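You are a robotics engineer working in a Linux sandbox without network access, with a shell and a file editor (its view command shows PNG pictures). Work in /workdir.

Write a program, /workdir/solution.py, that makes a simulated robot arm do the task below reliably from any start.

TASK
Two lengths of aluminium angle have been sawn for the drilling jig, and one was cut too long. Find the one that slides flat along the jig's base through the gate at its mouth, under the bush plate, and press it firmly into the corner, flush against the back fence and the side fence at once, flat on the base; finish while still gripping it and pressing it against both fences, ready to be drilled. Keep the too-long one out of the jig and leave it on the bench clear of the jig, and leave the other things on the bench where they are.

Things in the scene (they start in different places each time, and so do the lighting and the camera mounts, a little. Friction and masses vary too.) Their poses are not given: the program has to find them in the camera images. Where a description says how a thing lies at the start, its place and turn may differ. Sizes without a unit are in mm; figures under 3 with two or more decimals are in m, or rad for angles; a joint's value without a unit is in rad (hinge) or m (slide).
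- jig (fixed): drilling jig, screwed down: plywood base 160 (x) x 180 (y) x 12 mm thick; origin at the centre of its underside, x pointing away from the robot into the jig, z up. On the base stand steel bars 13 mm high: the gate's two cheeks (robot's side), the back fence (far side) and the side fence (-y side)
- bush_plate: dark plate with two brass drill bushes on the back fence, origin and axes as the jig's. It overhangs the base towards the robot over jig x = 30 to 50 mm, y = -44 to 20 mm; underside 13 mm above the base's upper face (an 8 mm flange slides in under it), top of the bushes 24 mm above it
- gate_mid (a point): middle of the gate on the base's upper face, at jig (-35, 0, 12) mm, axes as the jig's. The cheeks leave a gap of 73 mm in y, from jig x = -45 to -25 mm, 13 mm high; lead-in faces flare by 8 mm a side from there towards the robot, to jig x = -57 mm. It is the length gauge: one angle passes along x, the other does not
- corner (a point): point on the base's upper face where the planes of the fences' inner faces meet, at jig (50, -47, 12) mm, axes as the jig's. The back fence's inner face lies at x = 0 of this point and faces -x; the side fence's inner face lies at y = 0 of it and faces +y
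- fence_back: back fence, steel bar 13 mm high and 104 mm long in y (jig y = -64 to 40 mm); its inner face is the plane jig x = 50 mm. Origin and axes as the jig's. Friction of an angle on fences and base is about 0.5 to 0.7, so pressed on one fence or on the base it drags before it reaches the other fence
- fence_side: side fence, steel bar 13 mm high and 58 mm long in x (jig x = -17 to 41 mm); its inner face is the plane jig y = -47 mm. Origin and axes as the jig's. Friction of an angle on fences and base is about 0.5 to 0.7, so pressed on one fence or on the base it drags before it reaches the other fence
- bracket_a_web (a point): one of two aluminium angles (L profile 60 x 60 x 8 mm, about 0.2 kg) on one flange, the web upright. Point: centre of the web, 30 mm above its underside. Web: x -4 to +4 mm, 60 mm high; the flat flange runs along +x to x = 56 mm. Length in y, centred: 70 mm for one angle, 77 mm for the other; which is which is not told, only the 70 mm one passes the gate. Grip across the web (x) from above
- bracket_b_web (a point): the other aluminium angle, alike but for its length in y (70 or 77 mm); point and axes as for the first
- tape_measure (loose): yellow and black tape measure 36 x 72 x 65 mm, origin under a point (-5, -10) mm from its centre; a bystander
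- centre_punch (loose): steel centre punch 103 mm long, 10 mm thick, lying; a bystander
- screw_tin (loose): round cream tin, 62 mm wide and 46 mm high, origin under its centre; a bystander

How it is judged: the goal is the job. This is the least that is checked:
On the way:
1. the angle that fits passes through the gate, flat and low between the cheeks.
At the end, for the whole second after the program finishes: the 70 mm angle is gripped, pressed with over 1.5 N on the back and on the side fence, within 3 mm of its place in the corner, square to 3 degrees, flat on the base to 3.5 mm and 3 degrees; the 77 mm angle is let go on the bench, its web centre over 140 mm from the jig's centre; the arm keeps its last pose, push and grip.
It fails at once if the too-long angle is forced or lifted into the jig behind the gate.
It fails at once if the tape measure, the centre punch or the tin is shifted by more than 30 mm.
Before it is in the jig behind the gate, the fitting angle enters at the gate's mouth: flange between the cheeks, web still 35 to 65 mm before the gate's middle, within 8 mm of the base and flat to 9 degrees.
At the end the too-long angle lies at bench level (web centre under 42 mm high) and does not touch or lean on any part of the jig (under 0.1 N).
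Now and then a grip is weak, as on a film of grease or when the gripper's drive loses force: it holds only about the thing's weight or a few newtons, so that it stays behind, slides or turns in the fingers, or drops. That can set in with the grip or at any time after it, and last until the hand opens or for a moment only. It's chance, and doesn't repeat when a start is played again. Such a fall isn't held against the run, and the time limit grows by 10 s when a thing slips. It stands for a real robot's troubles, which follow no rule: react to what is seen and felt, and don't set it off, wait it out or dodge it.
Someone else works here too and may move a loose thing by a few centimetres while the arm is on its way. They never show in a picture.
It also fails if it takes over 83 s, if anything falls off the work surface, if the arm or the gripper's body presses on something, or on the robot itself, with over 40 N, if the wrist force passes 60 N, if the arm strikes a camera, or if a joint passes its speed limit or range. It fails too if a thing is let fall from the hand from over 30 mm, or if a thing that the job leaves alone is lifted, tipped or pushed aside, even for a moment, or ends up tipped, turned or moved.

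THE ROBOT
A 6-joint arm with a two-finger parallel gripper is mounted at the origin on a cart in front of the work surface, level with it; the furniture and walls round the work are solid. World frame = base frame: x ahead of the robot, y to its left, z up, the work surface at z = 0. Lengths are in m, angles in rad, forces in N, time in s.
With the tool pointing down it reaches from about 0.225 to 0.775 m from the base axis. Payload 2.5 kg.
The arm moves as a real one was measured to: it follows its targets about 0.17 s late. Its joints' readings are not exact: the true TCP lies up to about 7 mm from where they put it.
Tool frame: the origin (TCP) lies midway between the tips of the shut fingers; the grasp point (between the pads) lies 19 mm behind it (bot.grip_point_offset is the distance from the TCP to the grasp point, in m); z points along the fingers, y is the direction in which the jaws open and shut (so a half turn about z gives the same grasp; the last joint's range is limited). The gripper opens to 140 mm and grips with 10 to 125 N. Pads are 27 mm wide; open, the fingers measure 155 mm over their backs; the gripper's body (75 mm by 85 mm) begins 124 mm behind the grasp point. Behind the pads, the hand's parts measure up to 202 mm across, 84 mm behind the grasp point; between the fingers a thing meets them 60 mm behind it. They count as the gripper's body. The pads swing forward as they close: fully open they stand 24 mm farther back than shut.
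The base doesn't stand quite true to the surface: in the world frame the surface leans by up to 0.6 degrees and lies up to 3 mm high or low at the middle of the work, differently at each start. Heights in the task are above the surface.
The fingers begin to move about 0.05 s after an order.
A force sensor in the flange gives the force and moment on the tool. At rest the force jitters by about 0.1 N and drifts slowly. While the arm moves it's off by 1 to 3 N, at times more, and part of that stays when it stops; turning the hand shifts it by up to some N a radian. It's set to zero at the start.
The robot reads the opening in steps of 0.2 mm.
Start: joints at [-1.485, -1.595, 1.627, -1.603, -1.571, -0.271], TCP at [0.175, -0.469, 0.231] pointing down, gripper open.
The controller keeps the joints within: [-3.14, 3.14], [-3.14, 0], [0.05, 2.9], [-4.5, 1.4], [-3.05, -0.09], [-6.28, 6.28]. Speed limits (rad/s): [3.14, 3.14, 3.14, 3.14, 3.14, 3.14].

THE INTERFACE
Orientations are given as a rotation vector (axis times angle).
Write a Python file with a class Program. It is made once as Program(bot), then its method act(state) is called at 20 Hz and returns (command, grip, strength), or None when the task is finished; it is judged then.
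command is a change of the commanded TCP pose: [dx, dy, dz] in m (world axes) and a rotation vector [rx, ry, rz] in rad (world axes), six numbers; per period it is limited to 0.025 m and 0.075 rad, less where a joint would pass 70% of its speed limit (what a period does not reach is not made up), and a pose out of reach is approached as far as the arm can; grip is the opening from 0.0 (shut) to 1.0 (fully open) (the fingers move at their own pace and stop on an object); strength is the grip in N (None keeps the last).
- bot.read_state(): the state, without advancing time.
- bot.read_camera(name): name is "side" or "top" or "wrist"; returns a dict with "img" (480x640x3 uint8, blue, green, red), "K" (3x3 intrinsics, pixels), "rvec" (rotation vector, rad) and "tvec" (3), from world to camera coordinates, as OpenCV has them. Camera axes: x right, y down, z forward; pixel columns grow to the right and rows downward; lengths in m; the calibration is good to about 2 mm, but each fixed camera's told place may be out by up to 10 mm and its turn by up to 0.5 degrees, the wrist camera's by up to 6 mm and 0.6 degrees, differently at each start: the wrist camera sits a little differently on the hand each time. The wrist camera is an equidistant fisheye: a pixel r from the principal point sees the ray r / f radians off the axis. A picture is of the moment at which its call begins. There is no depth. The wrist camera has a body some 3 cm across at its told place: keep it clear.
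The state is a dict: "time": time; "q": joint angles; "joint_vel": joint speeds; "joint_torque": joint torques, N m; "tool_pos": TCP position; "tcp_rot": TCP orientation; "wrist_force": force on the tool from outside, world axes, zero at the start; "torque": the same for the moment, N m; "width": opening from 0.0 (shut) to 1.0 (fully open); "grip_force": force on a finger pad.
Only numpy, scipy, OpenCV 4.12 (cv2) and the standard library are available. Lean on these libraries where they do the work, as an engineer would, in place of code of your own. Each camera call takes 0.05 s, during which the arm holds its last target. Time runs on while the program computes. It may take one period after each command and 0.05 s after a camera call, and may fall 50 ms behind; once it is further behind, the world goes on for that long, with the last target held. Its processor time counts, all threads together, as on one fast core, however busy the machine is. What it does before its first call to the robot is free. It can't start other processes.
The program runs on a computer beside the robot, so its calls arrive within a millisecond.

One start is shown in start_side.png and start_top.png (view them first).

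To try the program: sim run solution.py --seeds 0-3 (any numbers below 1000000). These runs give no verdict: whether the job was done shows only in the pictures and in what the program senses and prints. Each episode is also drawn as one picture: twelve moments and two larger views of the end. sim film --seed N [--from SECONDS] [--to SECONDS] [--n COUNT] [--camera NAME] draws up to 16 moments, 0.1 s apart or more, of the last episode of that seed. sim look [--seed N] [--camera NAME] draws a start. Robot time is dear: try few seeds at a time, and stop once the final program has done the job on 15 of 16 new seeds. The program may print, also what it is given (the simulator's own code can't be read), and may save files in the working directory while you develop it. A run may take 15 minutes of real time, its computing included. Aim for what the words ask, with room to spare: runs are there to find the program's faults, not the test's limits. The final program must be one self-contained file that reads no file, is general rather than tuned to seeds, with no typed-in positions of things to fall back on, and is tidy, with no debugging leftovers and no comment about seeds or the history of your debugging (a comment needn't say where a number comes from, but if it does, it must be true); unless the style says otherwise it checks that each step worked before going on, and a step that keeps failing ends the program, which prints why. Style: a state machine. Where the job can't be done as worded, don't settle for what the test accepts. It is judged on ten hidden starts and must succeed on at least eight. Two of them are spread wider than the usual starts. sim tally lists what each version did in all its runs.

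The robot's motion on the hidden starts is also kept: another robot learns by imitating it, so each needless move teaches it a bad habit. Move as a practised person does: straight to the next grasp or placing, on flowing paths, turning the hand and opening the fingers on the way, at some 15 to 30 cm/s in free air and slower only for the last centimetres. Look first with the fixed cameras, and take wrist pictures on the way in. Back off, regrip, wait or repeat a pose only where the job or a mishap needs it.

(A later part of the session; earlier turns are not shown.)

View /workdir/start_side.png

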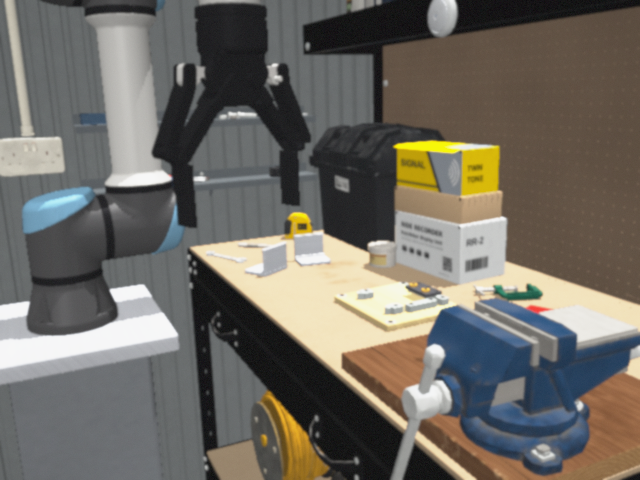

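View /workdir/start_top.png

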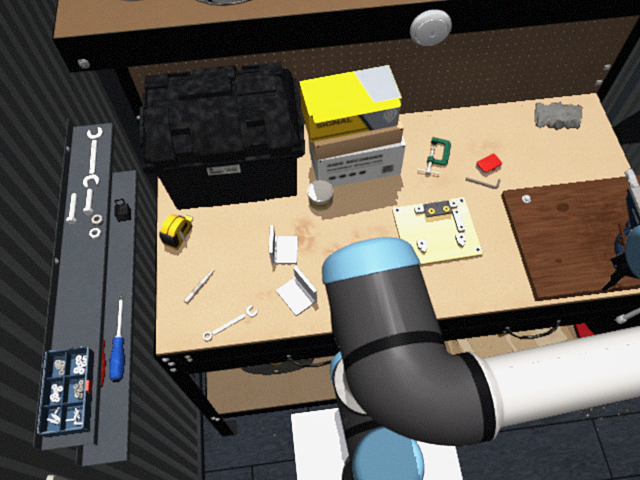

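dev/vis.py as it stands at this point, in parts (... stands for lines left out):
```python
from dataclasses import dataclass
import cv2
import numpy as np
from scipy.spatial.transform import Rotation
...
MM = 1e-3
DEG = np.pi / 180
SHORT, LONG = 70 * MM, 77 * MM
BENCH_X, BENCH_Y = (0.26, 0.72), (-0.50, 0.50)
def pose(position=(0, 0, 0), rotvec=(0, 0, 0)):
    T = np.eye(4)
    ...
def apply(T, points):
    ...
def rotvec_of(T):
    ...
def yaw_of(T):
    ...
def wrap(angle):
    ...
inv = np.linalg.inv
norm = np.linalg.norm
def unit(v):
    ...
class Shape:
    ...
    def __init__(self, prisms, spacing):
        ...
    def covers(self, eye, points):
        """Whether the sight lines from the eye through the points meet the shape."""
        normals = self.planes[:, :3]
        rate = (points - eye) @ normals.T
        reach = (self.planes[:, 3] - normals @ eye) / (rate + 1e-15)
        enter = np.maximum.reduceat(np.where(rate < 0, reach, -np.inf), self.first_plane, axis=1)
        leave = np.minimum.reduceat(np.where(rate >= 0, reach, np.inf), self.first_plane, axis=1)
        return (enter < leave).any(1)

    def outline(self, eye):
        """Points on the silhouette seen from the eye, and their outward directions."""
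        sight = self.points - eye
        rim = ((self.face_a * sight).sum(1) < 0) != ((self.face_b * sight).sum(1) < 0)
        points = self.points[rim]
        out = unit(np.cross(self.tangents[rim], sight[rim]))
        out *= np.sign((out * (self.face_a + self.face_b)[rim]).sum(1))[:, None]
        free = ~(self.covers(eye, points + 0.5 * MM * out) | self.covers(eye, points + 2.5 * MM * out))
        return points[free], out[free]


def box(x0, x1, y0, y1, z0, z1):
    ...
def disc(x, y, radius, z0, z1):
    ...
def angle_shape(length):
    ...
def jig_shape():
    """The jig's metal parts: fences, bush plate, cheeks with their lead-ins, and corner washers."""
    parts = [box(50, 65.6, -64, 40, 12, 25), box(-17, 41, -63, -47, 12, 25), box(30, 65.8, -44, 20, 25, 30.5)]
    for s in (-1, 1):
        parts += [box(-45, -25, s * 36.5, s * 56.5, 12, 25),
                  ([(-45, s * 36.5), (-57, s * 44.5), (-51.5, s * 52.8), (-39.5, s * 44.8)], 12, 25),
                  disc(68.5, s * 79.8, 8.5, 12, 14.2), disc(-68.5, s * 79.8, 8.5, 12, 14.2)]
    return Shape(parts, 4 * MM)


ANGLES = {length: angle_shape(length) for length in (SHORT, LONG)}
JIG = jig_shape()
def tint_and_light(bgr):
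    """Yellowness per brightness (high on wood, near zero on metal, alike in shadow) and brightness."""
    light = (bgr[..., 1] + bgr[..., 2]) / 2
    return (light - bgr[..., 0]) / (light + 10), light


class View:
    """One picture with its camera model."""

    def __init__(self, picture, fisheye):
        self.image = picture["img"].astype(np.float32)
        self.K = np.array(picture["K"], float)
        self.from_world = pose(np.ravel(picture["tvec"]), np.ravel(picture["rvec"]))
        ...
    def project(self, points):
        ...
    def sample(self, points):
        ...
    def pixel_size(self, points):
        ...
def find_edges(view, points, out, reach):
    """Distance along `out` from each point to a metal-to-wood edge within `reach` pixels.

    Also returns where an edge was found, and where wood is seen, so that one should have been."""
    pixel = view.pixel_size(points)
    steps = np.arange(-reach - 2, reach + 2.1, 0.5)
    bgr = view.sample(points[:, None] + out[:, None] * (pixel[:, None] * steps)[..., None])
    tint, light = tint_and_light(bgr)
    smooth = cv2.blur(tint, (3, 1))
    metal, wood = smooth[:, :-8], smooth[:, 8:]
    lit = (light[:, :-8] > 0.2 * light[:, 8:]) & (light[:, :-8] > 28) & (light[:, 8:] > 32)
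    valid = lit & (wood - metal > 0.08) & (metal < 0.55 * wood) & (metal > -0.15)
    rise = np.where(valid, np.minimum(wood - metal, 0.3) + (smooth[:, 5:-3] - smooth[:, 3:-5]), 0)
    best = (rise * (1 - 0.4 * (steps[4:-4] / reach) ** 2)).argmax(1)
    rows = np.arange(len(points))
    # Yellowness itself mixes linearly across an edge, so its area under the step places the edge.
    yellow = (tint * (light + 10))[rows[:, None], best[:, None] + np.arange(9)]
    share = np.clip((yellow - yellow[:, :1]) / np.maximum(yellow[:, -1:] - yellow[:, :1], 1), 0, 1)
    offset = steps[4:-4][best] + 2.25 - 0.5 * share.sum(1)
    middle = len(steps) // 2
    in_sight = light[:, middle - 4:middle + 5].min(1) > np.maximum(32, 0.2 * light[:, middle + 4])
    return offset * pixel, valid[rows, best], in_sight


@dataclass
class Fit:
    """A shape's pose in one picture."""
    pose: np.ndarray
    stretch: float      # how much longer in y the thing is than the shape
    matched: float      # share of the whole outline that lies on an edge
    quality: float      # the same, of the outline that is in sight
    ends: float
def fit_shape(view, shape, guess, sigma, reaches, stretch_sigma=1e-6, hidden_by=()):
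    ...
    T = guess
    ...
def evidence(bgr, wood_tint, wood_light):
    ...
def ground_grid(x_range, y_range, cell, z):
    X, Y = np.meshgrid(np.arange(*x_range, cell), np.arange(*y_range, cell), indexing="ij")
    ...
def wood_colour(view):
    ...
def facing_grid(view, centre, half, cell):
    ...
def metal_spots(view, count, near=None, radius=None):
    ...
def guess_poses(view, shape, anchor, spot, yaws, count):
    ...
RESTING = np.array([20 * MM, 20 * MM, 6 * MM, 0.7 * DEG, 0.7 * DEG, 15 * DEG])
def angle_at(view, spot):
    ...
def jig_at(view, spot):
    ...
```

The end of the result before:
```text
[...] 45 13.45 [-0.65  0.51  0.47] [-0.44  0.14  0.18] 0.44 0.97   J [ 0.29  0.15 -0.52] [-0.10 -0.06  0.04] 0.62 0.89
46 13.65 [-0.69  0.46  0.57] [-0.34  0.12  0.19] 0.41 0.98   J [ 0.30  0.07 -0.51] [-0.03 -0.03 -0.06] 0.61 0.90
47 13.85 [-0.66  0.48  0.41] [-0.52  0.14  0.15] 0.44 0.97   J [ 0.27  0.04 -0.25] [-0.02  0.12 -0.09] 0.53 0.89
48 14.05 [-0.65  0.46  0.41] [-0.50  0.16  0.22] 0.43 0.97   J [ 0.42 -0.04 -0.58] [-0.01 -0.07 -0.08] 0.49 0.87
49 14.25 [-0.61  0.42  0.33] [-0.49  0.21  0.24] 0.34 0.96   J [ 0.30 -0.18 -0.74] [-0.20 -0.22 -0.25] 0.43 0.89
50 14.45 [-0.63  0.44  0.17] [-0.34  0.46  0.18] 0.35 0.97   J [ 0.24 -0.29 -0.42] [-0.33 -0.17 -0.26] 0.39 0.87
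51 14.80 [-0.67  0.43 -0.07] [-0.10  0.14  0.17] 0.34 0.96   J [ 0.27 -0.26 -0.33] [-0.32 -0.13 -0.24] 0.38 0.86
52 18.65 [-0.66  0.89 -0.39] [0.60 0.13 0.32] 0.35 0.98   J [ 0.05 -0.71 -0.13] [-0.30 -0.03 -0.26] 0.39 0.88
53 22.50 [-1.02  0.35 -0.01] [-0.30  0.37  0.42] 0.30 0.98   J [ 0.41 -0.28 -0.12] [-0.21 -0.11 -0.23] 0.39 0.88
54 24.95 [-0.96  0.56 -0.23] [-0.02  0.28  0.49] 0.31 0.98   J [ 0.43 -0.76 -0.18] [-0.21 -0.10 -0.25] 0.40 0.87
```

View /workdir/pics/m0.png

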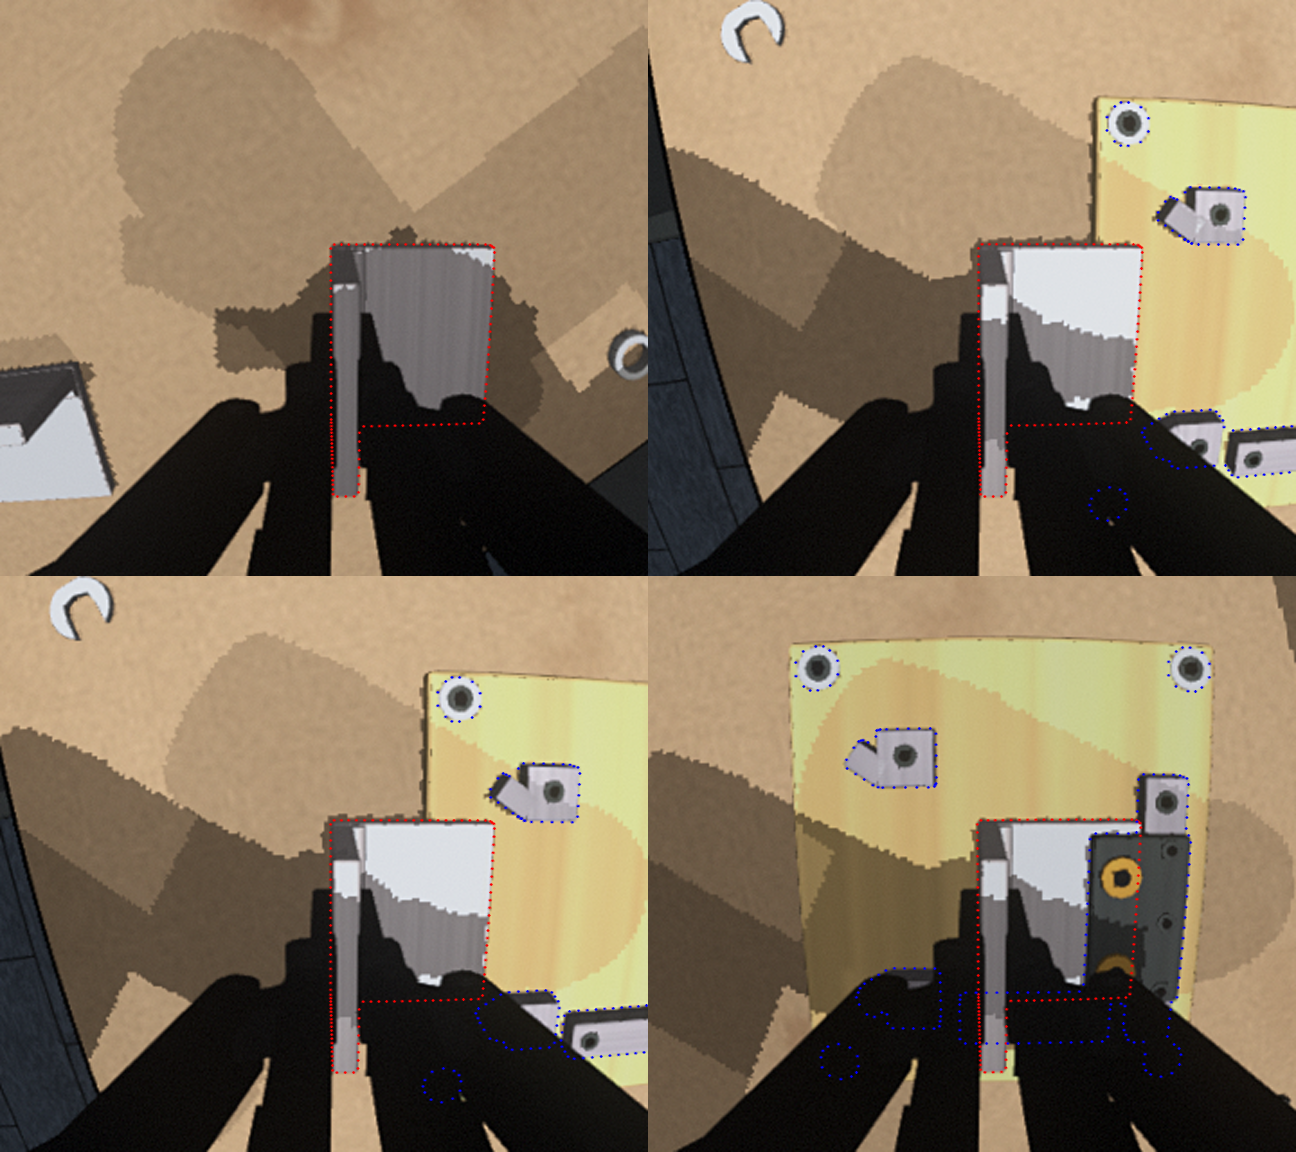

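```bash
cd /workdir; cat > solution.py <<'E'
"""Pick the 70 mm angle, slide it through the jig's gate and press it into the corner.

Things are located by fitting their outlines to metal-against-wood edges: first in the fixed
cameras, then in wrist pictures taken on the move. The held angle and the jig are measured in the
same wrist pictures, so the camera's and the arm's errors cancel. Contact is made by force.

    LOOK -> REACH -> GRASP -> CARRY -> SLIDE -> PRESS -> done
    slipping in the air:   SET_DOWN -> RELEASE -> REACH
    slipping on the jig:   RELEASE -> REACH
    dropped or not found:  SEARCH -> REACH
    stuck in the jig:      BACK_OUT -> CARRY
"""
from collections import Counter, deque
from dataclasses import dataclass
from enum import Enum, auto
from functools import cached_property

import cv2
import numpy as np
from numpy.linalg import inv, norm
from scipy.spatial.transform import Rotation

MM = 1e-3
DEG = np.pi / 180
PERIOD = 0.05

SHORT, LONG = 70 * MM, 77 * MM
WORK_X, WORK_Y = (0.26, 0.70), (-0.46, 0.46)   # the part of the bench that is searched
CAMERA_MAX_X = 0.59     # keeps the wrist camera off the boxes along the back of the bench

# Places of the angle's origin (under the middle of its web) in the jig's frame.
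BASE_TOP = 12 * MM
MOUTH_X = -120 * MM     # flange just short of the lead-ins
SUPPORTED_X = -85 * MM  # from here on the angle stands on the base unaided
PAST_GATE_X = -18 * MM  # web clear of the cheeks
CORNER = np.array([-6 * MM, -12 * MM, BASE_TOP])

FULL_OPENING = 140 * MM
GRASP_OPENING = 44 * MM
REGRIP_OPENING = 28 * MM    # fits between the web and the bush plate
GRIP_FORCE = 80
GRIP_HEIGHT = 18 * MM       # fingertips above the angle's underside
CLEAR_HEIGHT = 80 * MM      # above everything loose on the bench
LOOK_HEIGHT = 0.22

BASE_FORCE, TOUCH_FORCE, PRESS_FORCE, BLOCKED_FORCE = 3.0, 4.5, 13.0, 16.0


# ---------------------------------------------------------------- poses (4 x 4 matrices)

def pose(position=(0, 0, 0), rotvec=(0, 0, 0)):
    T = np.eye(4)
    T[:3, :3] = cv2.Rodrigues(np.array(rotvec, float))[0]
    T[:3, 3] = position
    return T


def apply(T, points):
    return points @ T[:3, :3].T + T[:3, 3]


def rotvec_of(T):
    return Rotation.from_matrix(T[:3, :3]).as_rotvec()


def yaw_of(T):
    return np.arctan2(T[1, 0], T[0, 0])


def tilt_of(T):
    return np.arccos(np.clip(T[2, 2], -1, 1))


def levelled(T):
    return pose(T[:3, 3], (0, 0, yaw_of(T)))


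def wrap(angle):
    return (angle + np.pi) % (2 * np.pi) - np.pi


def unit(v):
    return v / (norm(v, axis=-1, keepdims=True) + 1e-12)


def limited(v, length):
    return v * min(1, length / (norm(v) + 1e-12))


# ---------------------------------------------------------------- shapes

class Shape:
    """A union of upright convex prisms, each (outline, z0, z1) in mm, sampled along its edges."""

    def __init__(self, prisms, spacing):
        self.corners, planes, samples = [], [], []
        up = np.array([0.0, 0.0, 1.0])
        for outline, z0, z1 in prisms:
            ring = cv2.convexHull(np.float32(outline))[:, 0].astype(float)
            low, high = (np.c_[ring, np.full(len(ring), z)] * MM for z in (z0, z1))
            sides = unit(np.cross(np.roll(low, -1, 0) - low, up))
            self.corners.append(np.vstack([low, high]))
            planes.append(np.vstack([np.c_[sides, (sides * low).sum(1)], [*up, z1 * MM], [*-up, -z0 * MM]]))
            for i, side in enumerate(sides):
                j = (i + 1) % len(sides)
                for a, b, other in ((low[i], low[j], -up), (high[i], high[j], up), (low[j], high[j], sides[j])):
                    count = round(norm(b - a) / spacing)
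                    samples += [(a + (b - a) * (k + 0.5) / count, unit(b - a), side, other) for k in range(count)]
        self.points, self.tangents, self.face_a, self.face_b = np.array(samples).transpose(1, 0, 2)
        self.planes = np.vstack(planes)
        self.first_plane = np.cumsum([0] + [len(p) for p in planes[:-1]])

    def covers(self, eye, points):
        """Whether the sight lines from the eye through the points meet the shape."""
        normals = self.planes[:, :3]
        rate = (points - eye) @ normals.T
        reach = (self.planes[:, 3] - normals @ eye) / (rate + 1e-15)
        enter = np.maximum.reduceat(np.where(rate < 0, reach, -np.inf), self.first_plane, axis=1)
        leave = np.minimum.reduceat(np.where(rate >= 0, reach, np.inf), self.first_plane, axis=1)
        return (enter < leave).any(1)

    def outline(self, eye):
        """Points on the silhouette seen from the eye, and their outward directions."""
        sight = self.points - eye
        rim = ((self.face_a * sight).sum(1) < 0) != ((self.face_b * sight).sum(1) < 0)
        points = self.points[rim]
        out = unit(np.cross(self.tangents[rim], sight[rim]))
        out *= np.sign((out * (self.face_a + self.face_b)[rim]).sum(1))[:, None]
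        free = ~(self.covers(eye, points + 0.5 * MM * out) | self.covers(eye, points + 2.5 * MM * out))
        return points[free], out[free]


def box(x0, x1, y0, y1, z0, z1):
    return [(x0, y0), (x1, y0), (x1, y1), (x0, y1)], z0, z1


def disc(x, y, radius, z0, z1):
    turn = np.arange(10) * np.pi / 5
    return np.c_[x + radius * np.cos(turn), y + radius * np.sin(turn)], z0, z1


def jig_shape():
    """The jig's metal parts: fences, bush plate, cheeks with their lead-ins, and corner washers."""
    parts = [box(50, 65.6, -64, 40, 12, 25), box(-17, 41, -63, -47, 12, 25), box(30, 65.8, -44, 20, 25, 30.5)]
    for s in (-1, 1):
        parts += [box(-45, -25, s * 36.5, s * 56.5, 12, 25),
                  ([(-45, s * 36.5), (-57, s * 44.5), (-51.5, s * 52.8), (-39.5, s * 44.8)], 12, 25),
                  disc(68.5, s * 79.8, 8.5, 12, 14.2), disc(-68.5, s * 79.8, 8.5, 12, 14.2)]
    return Shape(parts, 4 * MM)


JIG = jig_shape()
ANGLE = Shape([box(-4, 4, -35, 35, 0, 60), box(4, 56, -35, 35, 0, 8)], 3 * MM)   # the short one
ANGLE_MIDDLE = np.array([15, 0, 20]) * MM
FLANGE_MIDDLE = np.array([26, 0, 0]) * MM
BUSH_PLATE_MIDDLE = np.array([50, -12, 30]) * MM


# ---------------------------------------------------------------- vision

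def spread(shift_mm, turn_deg):
    """How far a guessed pose may be out, along and about the shape's own axes."""
    return np.r_[np.array(shift_mm) * MM, np.array(turn_deg) * DEG]


RESTING = spread((20, 20, 6), (0.7, 0.7, 15))
ASKEW = spread((20, 20, 12), (10, 10, 15))
GRIPPED = spread((3, 10, 10), (6, 1.2, 1.2))


def tint_and_light(bgr):
    """Yellowness per brightness (high on wood, near zero on metal, alike in shadow), and brightness."""
    light = (bgr[..., 1] + bgr[..., 2]) / 2
    return (light - bgr[..., 0]) / (light + 10), light


def bench_grid(cell, z):
    X, Y = np.meshgrid(np.arange(*WORK_X, cell), np.arange(*WORK_Y, cell), indexing="ij")
    return np.dstack([X, Y, np.full_like(X, z)])


class View:
    """One picture with its camera model."""

    def __init__(self, picture, fisheye):
        self.image = picture["img"].astype(np.float32)
        self.K = np.array(picture["K"], float)
        self.from_world = pose(np.ravel(picture["tvec"]), np.ravel(picture["rvec"]))
        self.eye = inv(self.from_world)[:3, 3]
        self.fisheye = fisheye

    def project(self, points):
        p = apply(self.from_world, points)
        if self.fisheye:
            r = np.hypot(p[..., 0], p[..., 1]) + 1e-12
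            scale = np.arctan2(r, p[..., 2]) / r
        else:
            scale = 1 / p[..., 2]
        return p[..., :2] * (scale * self.K[0, 0])[..., None] + self.K[:2, 2]

    def pixel_size(self, points):
        return norm(points - self.eye, axis=-1) / self.K[0, 0]

    def sample(self, points):
        """Tint and brightness at a 2-D array of world points; black outside the picture."""
        return tint_and_light(cv2.remap(self.image, np.float32(self.project(points)), None, cv2.INTER_LINEAR))

    @cached_property
    def wood(self):
        """Tint and brightness of the bench in this picture."""
        tint, light = self.sample(bench_grid(0.02, 0))
        wood = (tint > 0.1) & (tint < 0.4) & (light > 70)
        return (np.median(tint[wood]), np.median(light[wood])) if wood.any() else (0.25, 200)

    def metal(self, points):
        """+1 for metal, -1 for wood, 0 for neither: dark, blue or out of the picture."""
        tint, light = self.sample(points)
        known = (light > 0.2 * self.wood[1]) & (tint > -0.12)
        return np.float32(np.clip((0.5 - tint / self.wood[0]) * 4, -1, 1) * known)


def find_edges(view, points, out, reach):
    """Pixels along `out` from each point to a metal-to-wood edge within `reach`, and where there is one."""
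    steps = np.arange(-reach - 2, reach + 2.1, 0.5)
    tint, light = view.sample(points[:, None] + out[:, None] * np.outer(view.pixel_size(points), steps)[..., None])
    smooth = cv2.blur(tint, (3, 1))
    inner, outer = smooth[:, :-8], smooth[:, 8:]
    lit = (light[:, :-8] > np.maximum(28, 0.2 * light[:, 8:])) & (light[:, 8:] > 32)
    valid = lit & (outer - inner > 0.08) & (inner < 0.55 * outer) & (inner > -0.15)
    rise = np.where(valid, np.minimum(outer - inner, 0.3) + smooth[:, 5:-3] - smooth[:, 3:-5], 0)
    best = (rise * (1 - 0.4 * (steps[4:-4] / reach) ** 2)).argmax(1)
    rows = np.arange(len(points))
    # Yellowness itself mixes linearly across an edge, so the area under its step places the edge.
    yellow = (tint * (light + 10))[rows[:, None], best[:, None] + np.arange(9)]
    share = np.clip((yellow - yellow[:, :1]) / np.maximum(yellow[:, -1:] - yellow[:, :1], 1), 0, 1)
    return steps[4:-4][best] + 2.25 - 0.5 * share.sum(1), valid[rows, best]


@dataclass
class Fit:
    """A shape's pose in one picture."""
    pose: np.ndarray
    matched: float          # share of the outline that lies on an edge
    bare: float             # share of the outline with wood inside it, which speaks against the pose
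    length: float | None    # an angle's length, if it was asked for and both ends were seen

    def holds(self, matched):
        return self.matched > matched and self.bare < 0.12 * self.matched

    @property
    def too_long(self):
        return self.length is not None and self.length > (SHORT + LONG) / 2 - 0.5 * MM


def fit_shape(view, shape, guess, sigma, reaches=(6, 4, 2, 2), measure=False, covered_by=None):
    """Move a shape's outline onto the picture's edges, by robust least squares.

    sigma: spread of the guess; reaches: search range of each round, in pixels; measure: also fit
    an angle's length; covered_by: (shape, pose) of a thing whose edges are to be left out."""
    prior = 1 / np.r_[sigma, 5 * MM if measure else 1e-6, 0.25] ** 2
    x = np.zeros(8)     # shift, turn, extra length, and the pixels by which outlines look swollen
    T = guess
    for reach in reaches:
        local, local_out = shape.outline(apply(inv(T), view.eye))
        end = np.sign(local[:, 1]) * np.isclose(np.abs(local[:, 1]), SHORT / 2)
        points = apply(T, local + np.outer(end * x[6] / 2, (0, 1, 0)))
        out = local_out @ T[:3, :3].T
        clear = np.ones(len(points), bool)
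        if covered_by:
            back = inv(covered_by[1])
            clear = ~covered_by[0].covers(apply(back, view.eye), apply(back, points + 2 * MM * out))
        offset, found = find_edges(view, points, out, reach)
        found &= clear
        pixel = view.pixel_size(points)[:, None]
        J = np.c_[local_out, np.cross(local, local_out), end * local_out[:, 1] / 2, pixel] / pixel
        error, step = offset - x[7], np.zeros(8)
        for scale in np.geomspace(reach / 2, max(0.4, reach / 8), 4):
            weighted = J.T * found / (1 + ((error - J @ step) / scale) ** 2) ** 2
            step = np.linalg.solve(weighted @ J + np.diag(prior), weighted @ error - prior * x)
        x += step
        T = guess @ pose(x[:3], x[3:6])
    hits = found * np.exp(-0.5 * ((error - J @ step) / 0.8) ** 2)
    tint, light = view.sample((points - 2.5 * pixel * out)[None])
    bare = clear & (hits < 0.3) & (tint[0] > 0.6 * view.wood[0]) & (light[0] > 0.33 * view.wood[1])
    both_ends = all(hits[(end == side) & (side * local_out[:, 1] > 0.5)].sum() > 5 for side in (-1, 1))
    return Fit(T, hits.mean(), bare.mean(), SHORT + x[6] if measure and both_ends else None)


def metal_spots(view, count, near=None, radius=None):
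    """Places on the bench with a lump of metal and wood round it, best first."""
    cell = 5 * MM
    grid = bench_grid(cell, 0.02)
    seen = view.metal(grid)
    core = cv2.GaussianBlur(seen, (0, 0), 0.012 / cell)
    score = np.where(core > -0.1, core - cv2.GaussianBlur(seen, (0, 0), 0.04 / cell), 0)
    peaks = (score > 0.3) & (score == cv2.dilate(score, np.ones((15, 15), np.uint8)))
    if near is not None:
        peaks &= norm(grid[..., :2] - near[:2], axis=-1) < radius
    return grid[peaks][np.argsort(-score[peaks])[:count]]


def guess_poses(view, shape, anchor, spot, yaws, count):
    """Resting poses, with the shape's point `anchor` near `spot`, whose silhouettes match best."""
    cell, play = 3 * MM, 11
    half = int(max(norm(c - anchor, axis=1).max() for c in shape.corners) / cell) + 6
    ahead = (spot - view.eye) * (anchor[2] - view.eye[2]) / (spot[2] - view.eye[2])
    right = unit(np.cross(view.from_world[1, :3], ahead))
    axes = np.array([right, np.cross(unit(ahead), right)])
    ticks = np.arange(-half - play, half + play + 1) * cell
    seen = view.metal(view.eye + ahead + np.dstack(np.meshgrid(ticks, ticks)) @ axes)
    poses, scores = [], []
    for yaw in yaws:
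        T = pose(view.eye + ahead, (0, 0, yaw)) @ pose(-anchor)
        mask = np.zeros((2 * half + 1,) * 2, np.uint8)
        for corners in shape.corners:
            rays = apply(T, corners) - view.eye
            flat = (rays * (ahead @ ahead / (rays @ ahead))[:, None]) @ axes.T / cell + half
            cv2.fillConvexPoly(mask, cv2.convexHull(np.int32(flat * 16)), 1, shift=4)
        template = 2 * np.float32(mask) - cv2.dilate(mask, np.ones((7, 7), np.uint8))
        _, score, _, where = cv2.minMaxLoc(cv2.matchTemplate(seen, template, cv2.TM_CCORR))
        ray = ahead + (np.array(where) - play) * cell @ axes
        T[:3, 3] += ray * ahead[2] / ray[2] - ahead
        poses.append(T)
        scores.append(score / np.abs(template).sum())
    scores = np.array(scores)
    peaks = np.flatnonzero((scores >= np.roll(scores, 1)) & (scores >= np.roll(scores, -1)) & (scores > 0.35))
    return [poses[i] for i in peaks[np.argsort(-scores[peaks])[:count]]]


def find_angles(view, spots, sigma=RESTING):
    """The angles that stand at any of the spots, best seen first."""
    fits = [fit_shape(view, ANGLE, guess, sigma, (8, 5, 3, 2, 2), measure=True) for spot in spots
            for guess in guess_poses(view, ANGLE, ANGLE_MIDDLE, spot, np.arange(0, 360, 15) * DEG, 3)]
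    angles = []
    for fit in sorted(fits, key=lambda f: -f.matched):
        plausible = fit.length is not None and SHORT - 5 * MM < fit.length < LONG + 4 * MM
        if fit.holds(0.68) and plausible and all(apart(fit.pose, a.pose) > 0.05 for a in angles):
            angles.append(fit)
    return angles


def find_jig(view, spots):
    for spot in spots:
        for guess in guess_poses(view, JIG, BUSH_PLATE_MIDDLE, spot, np.arange(-60, 61, 6) * DEG, 1):
            fit = fit_shape(view, JIG, guess, RESTING)
            if fit.matched > 0.45:
                return fit.pose
    return None


def apart(a, b):
    """Distance between two angles on the bench."""
    return norm((apply(a, FLANGE_MIDDLE) - apply(b, FLANGE_MIDDLE))[:2])


class FreeSpace:
    """Which parts of the bench were bare when last seen."""
    CELL = 5 * MM

    def __init__(self):
        self.grid = bench_grid(self.CELL, 0)
        self.bare = np.zeros(self.grid.shape[:2], np.uint8)

    def update(self, view):
        tint, light = view.sample(self.grid)
        seen = light > 0.4 * view.wood[1]
        self.bare[seen] = np.abs(tint / view.wood[0] - 1.1)[seen] < 0.55

    def nearest(self, point, jig):
        """The nearest place off the jig with room for an angle's flange, or None."""
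        off_jig = (np.abs(apply(inv(jig), self.grid)[..., :2]) > (0.08, 0.09)).any(-1)
        room = cv2.distanceTransform(np.pad(self.bare * off_jig, 1), cv2.DIST_L2, 5)[1:-1, 1:-1] * self.CELL
        places = self.grid[(room > 0.058) & (self.grid[..., 0] < CAMERA_MAX_X - 0.06)]
        return places[norm(places[:, :2] - point[:2], axis=1).argmin()] if len(places) else None


# ---------------------------------------------------------------- motion

DOWN = pose(rotvec=(np.pi, 0, 0))


def hand_pose(c):
    """The hand's pose from its coordinates: x, y, z, tilt about x and y, yaw."""
    return pose(c[:3], (c[3], c[4], 0)) @ pose(rotvec=(0, 0, c[5])) @ DOWN


def braking(time_to_go):
    """Share of full speed from which a move still ends gently at its goal."""
    ramp, tail = 0.45, 0.1
    return min(1, (np.sqrt(2 * time_to_go * ramp + tail ** 2) - tail) / ramp)


class Arm:
    """Turns wanted velocities into smooth commands, and keeps track of the commanded pose."""
    SPEED, CLIMB, TURN = 0.27, 0.18, 1.05

    def __init__(self, state):
        self.forces = deque(maxlen=5)
        self.sense(state)
        self.target = self.coordinates(self.hand, 0)    # where the hand should be by now
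        self.sent = self.target.copy()                  # where it has been told to be
        self.velocity, self.wanted = np.zeros(6), np.zeros(6)
        self.clock = self.time - PERIOD
        self.opening = self.width

    def sense(self, state):
        self.time = state["time"]
        self.hand = pose(state["tool_pos"], state["tcp_rot"])
        self.width = state["width"] * FULL_OPENING
        self.grip_force = state["grip_force"]
        self.last_joint = state["q"][5]
        self.forces.append(np.array(state["wrist_force"]))

    def zero_force(self):
        self.offset = np.mean(self.forces, axis=0)

    @property
    def force(self):
        return (self.forces[-1] + self.forces[-2]) / 2 - self.offset

    @staticmethod
    def coordinates(T, near_yaw):
        up = -T[:3, 2]
        tilt = unit(np.array([-up[1], up[0], 0])) * np.arccos(np.clip(up[2], -1, 1))
        yaw = yaw_of(pose(rotvec=-tilt) @ T)
        return np.r_[T[:3, 3], tilt[:2], near_yaw + wrap(yaw - near_yaw)]

    def error(self, goal):
        """What is left to command to reach a hand pose."""
        return self.coordinates(goal, self.target[5]) - self.target

    def miss(self, goal):
        """How far the fingertips and a held angle really are from where a hand pose puts them."""
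        gap = inv(self.hand) @ goal
        return norm(gap[:3, 3]) + 0.05 * norm(rotvec_of(gap))

    def steer(self, error, pace=1.0, climb=CLIMB):
        """Head for a goal: sideways and turning in step with each other, and up or down on its own."""
        across = max(norm(error[:2]) / self.SPEED, norm(error[3:]) / self.TURN, 1e-9)
        self.wanted = error / across * min(pace, braking(across))
        self.wanted[2] = np.sign(error[2]) * min(climb, self.CLIMB * braking(abs(error[2]) / self.CLIMB))

    def stop_here(self):
        """Take back what has been commanded but not yet reached."""
        self.target = self.coordinates(self.hand, self.target[5])
        self.velocity[:] = 0

    def command(self, now):
        dt = np.clip(now - self.clock, PERIOD, 2 * PERIOD)
        self.clock = now
        change = self.wanted - self.velocity
        self.velocity += np.r_[limited(change[:2], 0.7 * dt), limited(change[2], 0.7 * dt),
                               limited(change[3:], 3.0 * dt)]
        self.target += self.velocity * dt
        self.wanted = np.zeros(6)
        # Stay inside the controller's limits, so that every step is carried out in full.
        step = self.target - self.sent
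        x, y = self.sent[:2]
        swing = (x * step[1] - y * step[0]) / (x * x + y * y)
        step /= max(1, norm(step[:3]) / 0.022, norm(step[3:]) / 0.073, abs(step[5] - swing) / 0.09)
        turn = rotvec_of(hand_pose(self.sent + step) @ inv(hand_pose(self.sent)))
        self.sent += step
        return np.r_[step[:3], turn]


def grasp_pose(angle, side):
    """The hand across the middle of an angle's web, with the camera at its +y or -y end."""
    return angle @ pose((0, 0, GRIP_HEIGHT), (0, 0, side * np.pi / 2)) @ DOWN


def off_line(error):
    """How far a sideways error and a turn together put the corners of an angle out."""
    return norm(error[:2]) + 0.06 * norm(error[3:])


# ---------------------------------------------------------------- the state machine

class State(Enum):
    LOOK = auto()
    REACH = auto()
    GRASP = auto()
    CARRY = auto()
    SLIDE = auto()
    PRESS = auto()
    SET_DOWN = auto()
    RELEASE = auto()
    SEARCH = auto()
    BACK_OUT = auto()
    DONE = auto()


class GiveUp(Exception):
    """A step keeps failing."""


class Program:
    """Each state is a method that runs once a period and returns the next state, or None to stay."""
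    PICTURE_INTERVAL = 0.24
    STATE_TIMEOUT = 14
    MAX_RETRIES = 5

    def __init__(self, bot):
        cv2.setNumThreads(1)
        self.bot = bot
        self.arm = None
        self.state, self.entered_at, self.fresh = State.LOOK, 0, True
        self.retries = Counter()
        self.pictured_at = -np.inf
        self.free = FreeSpace()
        self.jig = None             # the jig's pose
        self.jig_seen_at = -np.inf
        self.angle = None           # the wanted angle's pose while it is not held
        self.angle_seen_at = -np.inf
        self.lengths = []           # its length, as measured in wrist pictures
        self.too_long = None        # the other angle's pose
        self.disturbed = False      # the angle has slipped or fallen, so it may not lie flat
        self.in_gate = False        # it has entered by the mouth and stands on the base
        self.side = 1               # which end of the angle the camera is at
        self.held = None            # the angle's pose in the hand
        self.gripped_as = None      # and that pose when the fingers closed

    def act(self, state):
        self.arm = self.arm or Arm(state)
        self.arm.sense(state)
        try:
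            while following := getattr(self, self.state.name.lower())():
                self.state, self.entered_at, self.fresh = following, self.arm.time, True
                if following is State.DONE:
                    return None
            self.fresh = False
            if self.elapsed > self.STATE_TIMEOUT:
                raise GiveUp("it does not come to an end")
        except GiveUp as why:
            print(f"giving up in {self.state.name}: {why}")
            return None
        command = self.arm.command(self.bot.read_state()["time"])
        return command, self.arm.opening / FULL_OPENING, GRIP_FORCE

    @property
    def elapsed(self):
        return self.arm.time - self.entered_at

    def retry(self, trouble, state):
        print(f"{self.arm.time:.1f} s, {self.state.name}: {trouble}")
        self.retries[trouble] += 1
        if self.retries[trouble] > self.MAX_RETRIES:
            raise GiveUp(f"{trouble}, time after time")
        return state

    # ------------------------------------------------------------ seeing

    def picture(self, camera):
        return View(self.bot.read_camera(camera), fisheye=camera == "wrist")

    def wrist_picture(self, interval=PICTURE_INTERVAL):
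        """A wrist picture if one is due, else None."""
        if self.arm.time - self.pictured_at < interval:
            return None
        self.pictured_at = self.arm.time
        return self.picture("wrist")

    def track_jig(self, view, angle=None):
        covered_by = None if angle is None else (ANGLE, angle)
        if self.jig is None:
            self.jig = find_jig(view, metal_spots(view, 2))
            return
        reaches = (4, 2, 2) if self.arm.time - self.jig_seen_at < 1 else (14, 8, 4, 2, 2)
        fit = fit_shape(view, JIG, levelled(self.jig), RESTING, reaches, covered_by=covered_by)
        if fit.matched > 0.45:
            self.jig, self.jig_seen_at = levelled(fit.pose), self.arm.time

    def track_angle(self, view):
        """Follow the wanted angle on the bench, and find it again if it has been moved."""
        sigma = ASKEW if self.disturbed else RESTING
        recent = self.arm.time - self.angle_seen_at < 0.6
        guess = self.angle if self.disturbed else levelled(self.angle)
        fit = fit_shape(view, ANGLE, guess, sigma, (10, 5, 3, 2, 2), measure=not self.disturbed,
                        covered_by=(JIG, self.jig) if self.in_gate else None)
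        if not fit.holds(0.25 if recent else 0.6):
            fit = self.wanted_among(find_angles(view, metal_spots(view, 2, self.angle[:3, 3], 0.14), sigma))
            if fit is None:
                return
        self.angle, self.angle_seen_at = fit.pose, self.arm.time
        if fit.length is not None:
            self.lengths.append(fit.length)

    def wanted_among(self, fits):
        """The first of the fitted angles that is short; a long one is noted."""
        for fit in fits:
            if fit.too_long:
                self.too_long = fit.pose
        return next((fit for fit in fits if not fit.too_long), None)

    def track_held(self, view):
        """Measure the angle in the hand. Returns whether it has slipped since it was gripped."""
        hand = self.arm.hand
        covered_by = (JIG, self.jig) if self.in_gate else None
        fit = fit_shape(view, ANGLE, hand @ self.held, GRIPPED, (3, 2), covered_by=covered_by)
        if not fit.holds(0.3):
            wider = fit_shape(view, ANGLE, hand @ self.held, 2 * GRIPPED, (16, 10, 6, 3, 2), covered_by=covered_by)
            fit = max(fit, wider, key=lambda f: f.matched - f.bare)
        if not fit.holds(0.2):
            return fit.bare > 0.1
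        self.held = inv(hand) @ fit.pose
        slip = inv(self.gripped_as) @ self.held
        return norm(slip[:3, 3]) > 3.5 * MM or norm(rotvec_of(slip)) > 3.5 * DEG

    def watch_hand(self):
        """Take a wrist picture when due, for the held angle and the jig. Returns whether the grip fails."""
        view = self.wrist_picture()
        slipped = view is not None and self.track_held(view)
        if view is not None:
            self.track_jig(view, self.carried)
        return slipped or self.arm.grip_force < 0.4 * GRIP_FORCE

    @property
    def carried(self):
        return self.arm.hand @ self.held

    @property
    def hand_empty(self):
        return self.arm.width < 3 * MM

    def hand_for(self, angle):
        """The hand pose that brings the held angle to a level pose; upright unless that is far off."""
        goal = angle @ inv(self.held)
        if tilt_of(goal @ DOWN) < 1.5 * DEG:
            goal = levelled(goal) @ DOWN
            goal[:3, 3] = angle[:3, 3] - goal[:3, :3] @ self.held[:3, 3]
        return goal

    def choose_side(self):
        """Of the two ways to grip, the one that is the smaller turn away and keeps the camera clear."""
        arm = self.arm
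        x, y = arm.target[:2]
        swing = np.arctan2(self.angle[1, 3], self.angle[0, 3]) - np.arctan2(y, x)

        def cost(side):
            goal = grasp_pose(self.angle, side)
            turn = arm.error(goal)[5]
            camera_x = apply(goal, np.array([0.1, 0, -0.22]))[0]
            return (abs(turn - swing) + 100 * max(0, camera_x - CAMERA_MAX_X)
                    + 10 * (abs(arm.last_joint + swing - turn) > 2.6))
        self.side = min((1, -1), key=cost)

    # ------------------------------------------------------------ the job

    def look(self):
        """Find the jig and the short angle with the fixed cameras."""
        top = self.picture("top")
        spots = metal_spots(top, 7)
        self.free.update(top)
        angles = find_angles(top, spots)
        self.jig = find_jig(top, [s for s in spots if all(norm(s - a.pose[:3, 3]) > 0.07 for a in angles)])
        wanted = self.wanted_among(angles)
        if wanted is None:      # the arm hides it from above
            side = self.picture("side")
            wanted = next((fit for fit in find_angles(side, metal_spots(side, 5))
                           if self.too_long is None or apart(fit.pose, self.too_long) > 0.09), None)
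        if wanted is None:
            return self.retry("the short angle is not in sight", State.SEARCH)
        self.angle = wanted.pose
        return State.REACH

    def reach(self):
        """Fly to the angle and come down round its web, following it with the wrist camera."""
        arm = self.arm
        if self.fresh:
            self.choose_side()
            arm.zero_force()
        if view := self.wrist_picture():
            was = self.angle
            self.track_angle(view)
            if abs(wrap(yaw_of(self.angle) - yaw_of(was))) > 30 * DEG:
                self.choose_side()
            if not self.disturbed:
                self.free.update(view)
            if not self.in_gate:
                self.track_jig(view)
        if len(self.lengths) >= 2 and np.median(self.lengths) > (SHORT + LONG) / 2:
            self.too_long, self.angle, self.lengths = self.angle, None, []
            return self.retry("this angle is the long one", State.SEARCH)

        goal = grasp_pose(self.angle if tilt_of(self.angle) > 3 * DEG else levelled(self.angle), self.side)
        error = arm.error(goal)
        aside, height = off_line(error), -error[2]
        lift = min(np.interp(aside, (0.006, 0.018, 0.04, 0.45), (0, 0.066, 0.07, LOOK_HEIGHT)), max(height, 0.07))
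        if arm.time - self.angle_seen_at > 0.8 or not self.lengths:     # no coming down blind
            lift = max(lift, 0.12)
            if aside < 0.005 and arm.time - max(self.angle_seen_at, self.entered_at) > 2:
                return self.retry("the angle is not where it was", State.SEARCH)
        error[2] += lift
        arm.steer(error, pace=1 if aside < 0.02 else np.interp(height, (0.04, 0.06), (0, 1)))
        arm.opening = REGRIP_OPENING if self.in_gate else GRASP_OPENING
        if arm.hand[2, 3] > goal[2, 3] + CLEAR_HEIGHT:
            arm.zero_force()
        elif arm.force[2] > BLOCKED_FORCE:
            arm.stop_here()
            return self.retry("the fingers came down on something", State.SEARCH)
        if lift == 0 and arm.miss(goal) < 3 * MM:
            return State.GRASP

    def grasp(self):
        """Close on the web, and see how the angle sits in the hand."""
        arm = self.arm
        arm.opening = 0
        if self.hand_empty:
            return self.retry("the fingers closed on nothing", State.SEARCH)
        if arm.width > 11 * MM or arm.grip_force < 0.8 * GRIP_FORCE:
            if self.elapsed > 0.9:
                self.held = inv(arm.hand) @ self.angle
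                return self.retry("the grip does not tighten", State.RELEASE)
            return None
        guess = grasp_pose(np.eye(4), self.side)
        self.held = inv(guess) @ pose((0, *(inv(self.angle) @ arm.hand @ inv(guess))[1:3, 3] * -1))
        fit = fit_shape(self.wrist_picture(0), ANGLE, self.carried, spread((6, 4, 4), (1.5, 1.5, 1.5)),
                        (10, 6, 3, 2), covered_by=(JIG, self.jig) if self.in_gate else None)
        if not fit.holds(0.2):
            return self.retry("the angle is not seen in the hand", State.RELEASE)
        self.held = self.gripped_as = inv(arm.hand) @ fit.pose
        self.picked_at = fit.pose
        return State.SLIDE if self.in_gate else State.CARRY

    def carry(self):
        """Lift the angle clear, turn it on the way, and bring it down just above the gate's mouth."""
        arm = self.arm
        if self.jig is None:
            raise GiveUp("the jig has not been found")
        slipping = self.watch_hand()
        if self.hand_empty:
            return self.lose_angle()
        if slipping:
            return self.retry("the angle slips", State.SET_DOWN)
        goal = self.hand_for(self.jig @ pose((MOUTH_X, 0, BASE_TOP + 2 * MM)))
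        error = arm.error(goal)
        aside = off_line(error)
        raised = (hand_pose(arm.target) @ self.held)[2, 3] - self.picked_at[2, 3]
        top = CLEAR_HEIGHT - BASE_TOP
        lift = np.interp(aside, (0.002, 0.012, 0.05), (0, 0.5 * top, top))
        if arm.time - self.jig_seen_at > 1:
            lift = top
        error[2] += lift
        leaving = aside > 0.02 and apart(self.carried, self.picked_at) < 0.02
        arm.steer(error, pace=np.interp(raised, (0.03, 0.06), (0, 1)) if leaving else 1)
        if lift > 0 or error[2] < -8 * MM:
            arm.zero_force()
        if lift == 0 and arm.miss(goal) < 2.5 * MM:
            return State.SLIDE

    def in_jig(self, hand):
        """Where a hand pose puts the held angle, in the jig's frame."""
        return (inv(self.jig) @ hand @ self.held)[:3, 3]

    def move_on_base(self, along, across, down):
        """Set the wanted velocity in the jig's axes, and keep the angle square to them."""
        self.arm.wanted[:3] = self.jig[:3, :3] @ (along, across, -down)
        turn = wrap(yaw_of(self.jig) - yaw_of(hand_pose(self.arm.target) @ self.held))
        self.arm.wanted[5] = np.clip(2 * turn, -0.15, 0.15)

    def slide(self):
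        """Land the angle on the base and slide it through the gate to just short of the corner."""
        arm = self.arm
        if self.fresh:
            self.landed, self.slipped, self.give = self.in_gate, False, 0
        self.slipped |= self.watch_hand()
        if self.hand_empty:
            return self.lose_angle()
        now, led = self.in_jig(arm.hand), self.in_jig(hand_pose(arm.target))
        force = arm.force @ self.jig[:3, :3]
        self.in_gate = now[0] > SUPPORTED_X
        if self.slipped and self.in_gate:
            return self.retry("the angle slips", State.RELEASE)
        if max(-force[0], abs(force[1])) > BLOCKED_FORCE:
            return self.retry("the angle is stuck", State.BACK_OUT)
        if not self.landed and (force[2] > 0.7 * BASE_FORCE or led[2] < BASE_TOP - 5 * MM):
            self.landed = True
            arm.target[2], arm.velocity[2] = arm.hand[2, 3], 0
        down = 0.2 * MM * (BASE_FORCE - force[2]) if self.landed else 6 * MM

        self.give += 0.4 * MM * PERIOD * (force[1] - np.clip(force[1], -3, 3))  # yield to a cheek
        goal = CORNER[:2] + (-2 * MM, 1.5 * MM)
        way = goal - led[:2]
        if led[0] < PAST_GATE_X:
            way[1] = self.give - led[1]
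        along = min(0.08 if self.landed else 0.02, 3.5 * way[0])
        self.move_on_base(along, np.clip(4.5 * way[1], -0.04, 0.04), down)
        if self.landed and norm(goal - led[:2]) < 1 * MM:
            return State.PRESS

    def press(self):
        """Touch the side fence, run along it to the back fence, then press on both and check."""
        arm = self.arm
        if self.fresh:
            self.on_side = self.on_back = False
            self.firm_since = np.inf
        slipped = self.watch_hand()
        if self.hand_empty:
            return self.lose_angle()
        if slipped:
            return self.retry("the angle slips", State.RELEASE)
        force = arm.force @ self.jig[:3, :3] * (-1, 1, 1)
        self.on_side |= force[1] > 0.7 * TOUCH_FORCE
        self.on_back |= self.on_side and force[0] > 0.6 * PRESS_FORCE
        wanted = np.array([PRESS_FORCE if self.on_side else 0, PRESS_FORCE if self.on_back else TOUCH_FORCE, BASE_FORCE])
        speed = (wanted - force) * (0.4 * MM, 0.4 * MM, 0.15 * MM)
        if not self.on_side:
            speed[:2] = 0, 4 * MM
        self.move_on_base(speed[0], -speed[1], speed[2])

        firm = self.on_back and np.abs(wanted - force)[:2].max() < 2.5
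        self.firm_since = min(self.firm_since, arm.time) if firm else np.inf
        place = inv(self.jig) @ self.carried
        if self.pictured_at == arm.time and arm.time - self.firm_since > 0.15:
            if norm(place[:3, 3] - CORNER) > 3 * MM or norm(rotvec_of(place)) > 2.5 * DEG:
                return self.retry("the angle does not sit in the corner", State.RELEASE)
            print(f"seated: {force[0]:.1f} N back, {force[1]:.1f} N side, "
                  f"{norm(place[:3, 3] - CORNER) / MM:.1f} mm and {norm(rotvec_of(place)) / DEG:.1f} degrees off")
            return State.DONE
        if self.elapsed > 6:
            return self.retry("the push does not build up", State.RELEASE)

    # ------------------------------------------------------------ mishaps

    def lose_angle(self):
        self.angle, self.disturbed, self.in_gate = self.carried, True, False
        return self.retry("the angle is out of the hand", State.SEARCH)

    def set_down(self):
        """Put a slipping angle on the nearest bare part of the bench."""
        arm = self.arm
        if self.fresh:
            middle = apply(hand_pose(arm.target) @ self.held, FLANGE_MIDDLE)
            self.place = apply(self.picked_at, FLANGE_MIDDLE)
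            other = self.free.nearest(middle, self.jig)
            if other is not None and norm((other - middle)[:2]) + 0.01 < norm((self.place - middle)[:2]):
                self.place = np.r_[other[:2], self.jig[2, 3]]
        if view := self.wrist_picture(0.14):
            self.track_held(view)
        if self.hand_empty:
            return self.lose_angle()
        led = hand_pose(arm.target) @ self.held
        error = np.r_[self.place - apply(led, FLANGE_MIDDLE), 0, 0, 0]
        height = apply(led, ANGLE.corners[1])[:, 2].min() - self.place[2]
        aside = off_line(error) > 0.012
        error[2] = 0 if aside else -height - 0.015
        arm.steer(error, climb=np.interp(height, (0.005, 0.03), (0.015, Arm.CLIMB)))
        if height > 0.03:
            arm.zero_force()
        elif not aside and (arm.force[2] > 6 or height < -4 * MM):
            return State.RELEASE

    def release(self):
        """Let go of the angle where it stands, to grip it afresh."""
        arm = self.arm
        if self.fresh:
            arm.stop_here()
            self.angle, self.disturbed = self.carried, True
        if self.elapsed > 0.15:
            arm.opening = REGRIP_OPENING if self.in_gate else GRASP_OPENING
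        if arm.opening > 0 and arm.width > arm.opening - 2 * MM:
            self.angle_seen_at, self.pictured_at = arm.time, -np.inf
            return State.REACH

    def search(self):
        """Rise over where the short angle should be, and look for it with the wrist and top cameras."""
        arm = self.arm
        self.in_gate = False
        arm.opening = GRASP_OPENING
        place = (np.mean(WORK_X), np.mean(WORK_Y)) if self.angle is None else self.angle[:2, 3]
        error = np.r_[np.r_[place, LOOK_HEIGHT] - arm.target[:3], -arm.target[3:5], 0]
        arm.steer(error, pace=np.interp(arm.target[2], (CLEAR_HEIGHT, 0.11), (0, 1)))
        view = self.wrist_picture() if arm.hand[2, 3] > CLEAR_HEIGHT else None
        if view is None:
            return None
        self.track_jig(view)
        wanted = self.wanted_among(find_angles(view, metal_spots(view, 4), ASKEW if self.disturbed else RESTING))
        if wanted is None and norm(error) < 0.01:
            top = self.picture("top")
            wanted = self.wanted_among(find_angles(top, metal_spots(top, 7)))
            if wanted is None:
                return self.retry("the short angle is not in sight", None)
        if wanted is not None:
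            self.angle, self.angle_seen_at = wanted.pose, arm.time
            return State.REACH

    def back_out(self):
        """Draw the angle back to the mouth along the middle of the gate, to enter again."""
        arm = self.arm
        if self.fresh:
            arm.stop_here()
        self.watch_hand()
        if self.hand_empty:
            return self.lose_angle()
        led = self.in_jig(hand_pose(arm.target))
        way = (MOUTH_X, 0, BASE_TOP + 2 * MM) - led
        along = np.clip(3.5 * way[0], -0.06, 0.06) if abs(way[1]) < 3 * MM else 0
        self.move_on_base(along, np.clip(3 * way[1], -0.03, 0.03), -3 * way[2])
        if norm(arm.force) > 2 * BLOCKED_FORCE:
            raise GiveUp("the angle is jammed in the jig")
        if norm(way) < 2 * MM:
            self.in_gate = False
            return State.CARRY
E
cat > dev/wrap.py <<'E'
import sys,pickle,time,importlib.util,numpy as np
sp=importlib.util.spec_from_file_location('solution','/workdir/solution.py');S=importlib.util.module_from_spec(sp);sys.modules['solution']=S;sp.loader.exec_module(S)
class Bot:
    def __init__(s,b): s.b=b;s.pics=[]
    def read_state(s): return s.b.read_state()
    def read_camera(s,n):
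        st=s.b.read_state();c=s.b.read_camera(n);s.pics.append((n,st,c));return c
class Program:
    def __init__(s,bot):
        s.bot=Bot(bot);s.p=S.Program(s.bot);s.log=[];s.last=None
    def hook(s,st): pass
    def act(s,st):
        p=s.p;t=time.process_time()
        try:
            s.hook(st);r=p.act(st)
        except Exception:
            import traceback;print(traceback.format_exc());r=None
        a=p.arm
        s.log.append(dict(st=st,state=p.state.name,sent=a.sent.copy(),target=a.target.copy(),cpu=time.process_time()-t,angle=p.angle,jig=p.jig,held=p.held,off=getattr(a,'offset',np.zeros(3)),opening=a.opening,long=p.too_long,side=p.side,pic=len(s.bot.pics)))
        if p.state.name!=s.last: s.last=p.state.name;s.tr=getattr(s,'tr','')+'%s %.1f  '%(s.last,st['time'])
        if r is None or st['time']>80:
            print(s.tr);print('L',np.round(np.array(p.lengths)*1e3,1))
            pickle.dump((s.log,s.bot.pics),open('/workdir/data/new.pkl','wb'));return None
        return r
E
cat > dev/go.sh <<'E'
#!/bin/bash
# usage: go.sh prog seeds...
cd /workdir; p=$1; shift
for s in "$@"; do sim run $p --seeds $s | grep -v -e '^1 run' -e 'printed:' | sed 's/peaks (.*): //'; mv data/new.pkl data/r$s.pkl; done
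E
chmod +x dev/go.sh; time dev/go.sh dev/wrap.py 0
```

```text
seed 0: ran (16.28 s, 0.38 s of it while the program computed)
  {'wrist_N': 19.12, 'joint_speed': 0.24}
    5.3 s, CARRY: the angle slips
    seated: 11.7 N back, 11.9 N side, 2.5 mm and 0.8 degrees off
    REACH 0.0  GRASP 3.5  CARRY 3.8  SET_DOWN 5.3  RELEASE 6.6  REACH 7.0  GRASP 7.4  CARRY 7.6  SLIDE 9.1  PRESS 12.0  DONE 14.9  
    L [67.9 67.6 67.5 68.2 69.1 70.1 70.4 70.6 70.5 70.3 69.7 69.3 69.4 69.3]
seed 0 drawn, picture: /workdir/pics/film_31_0.png

real	0m54.015s
user	0m0.029s
sys	0m0.012s
```

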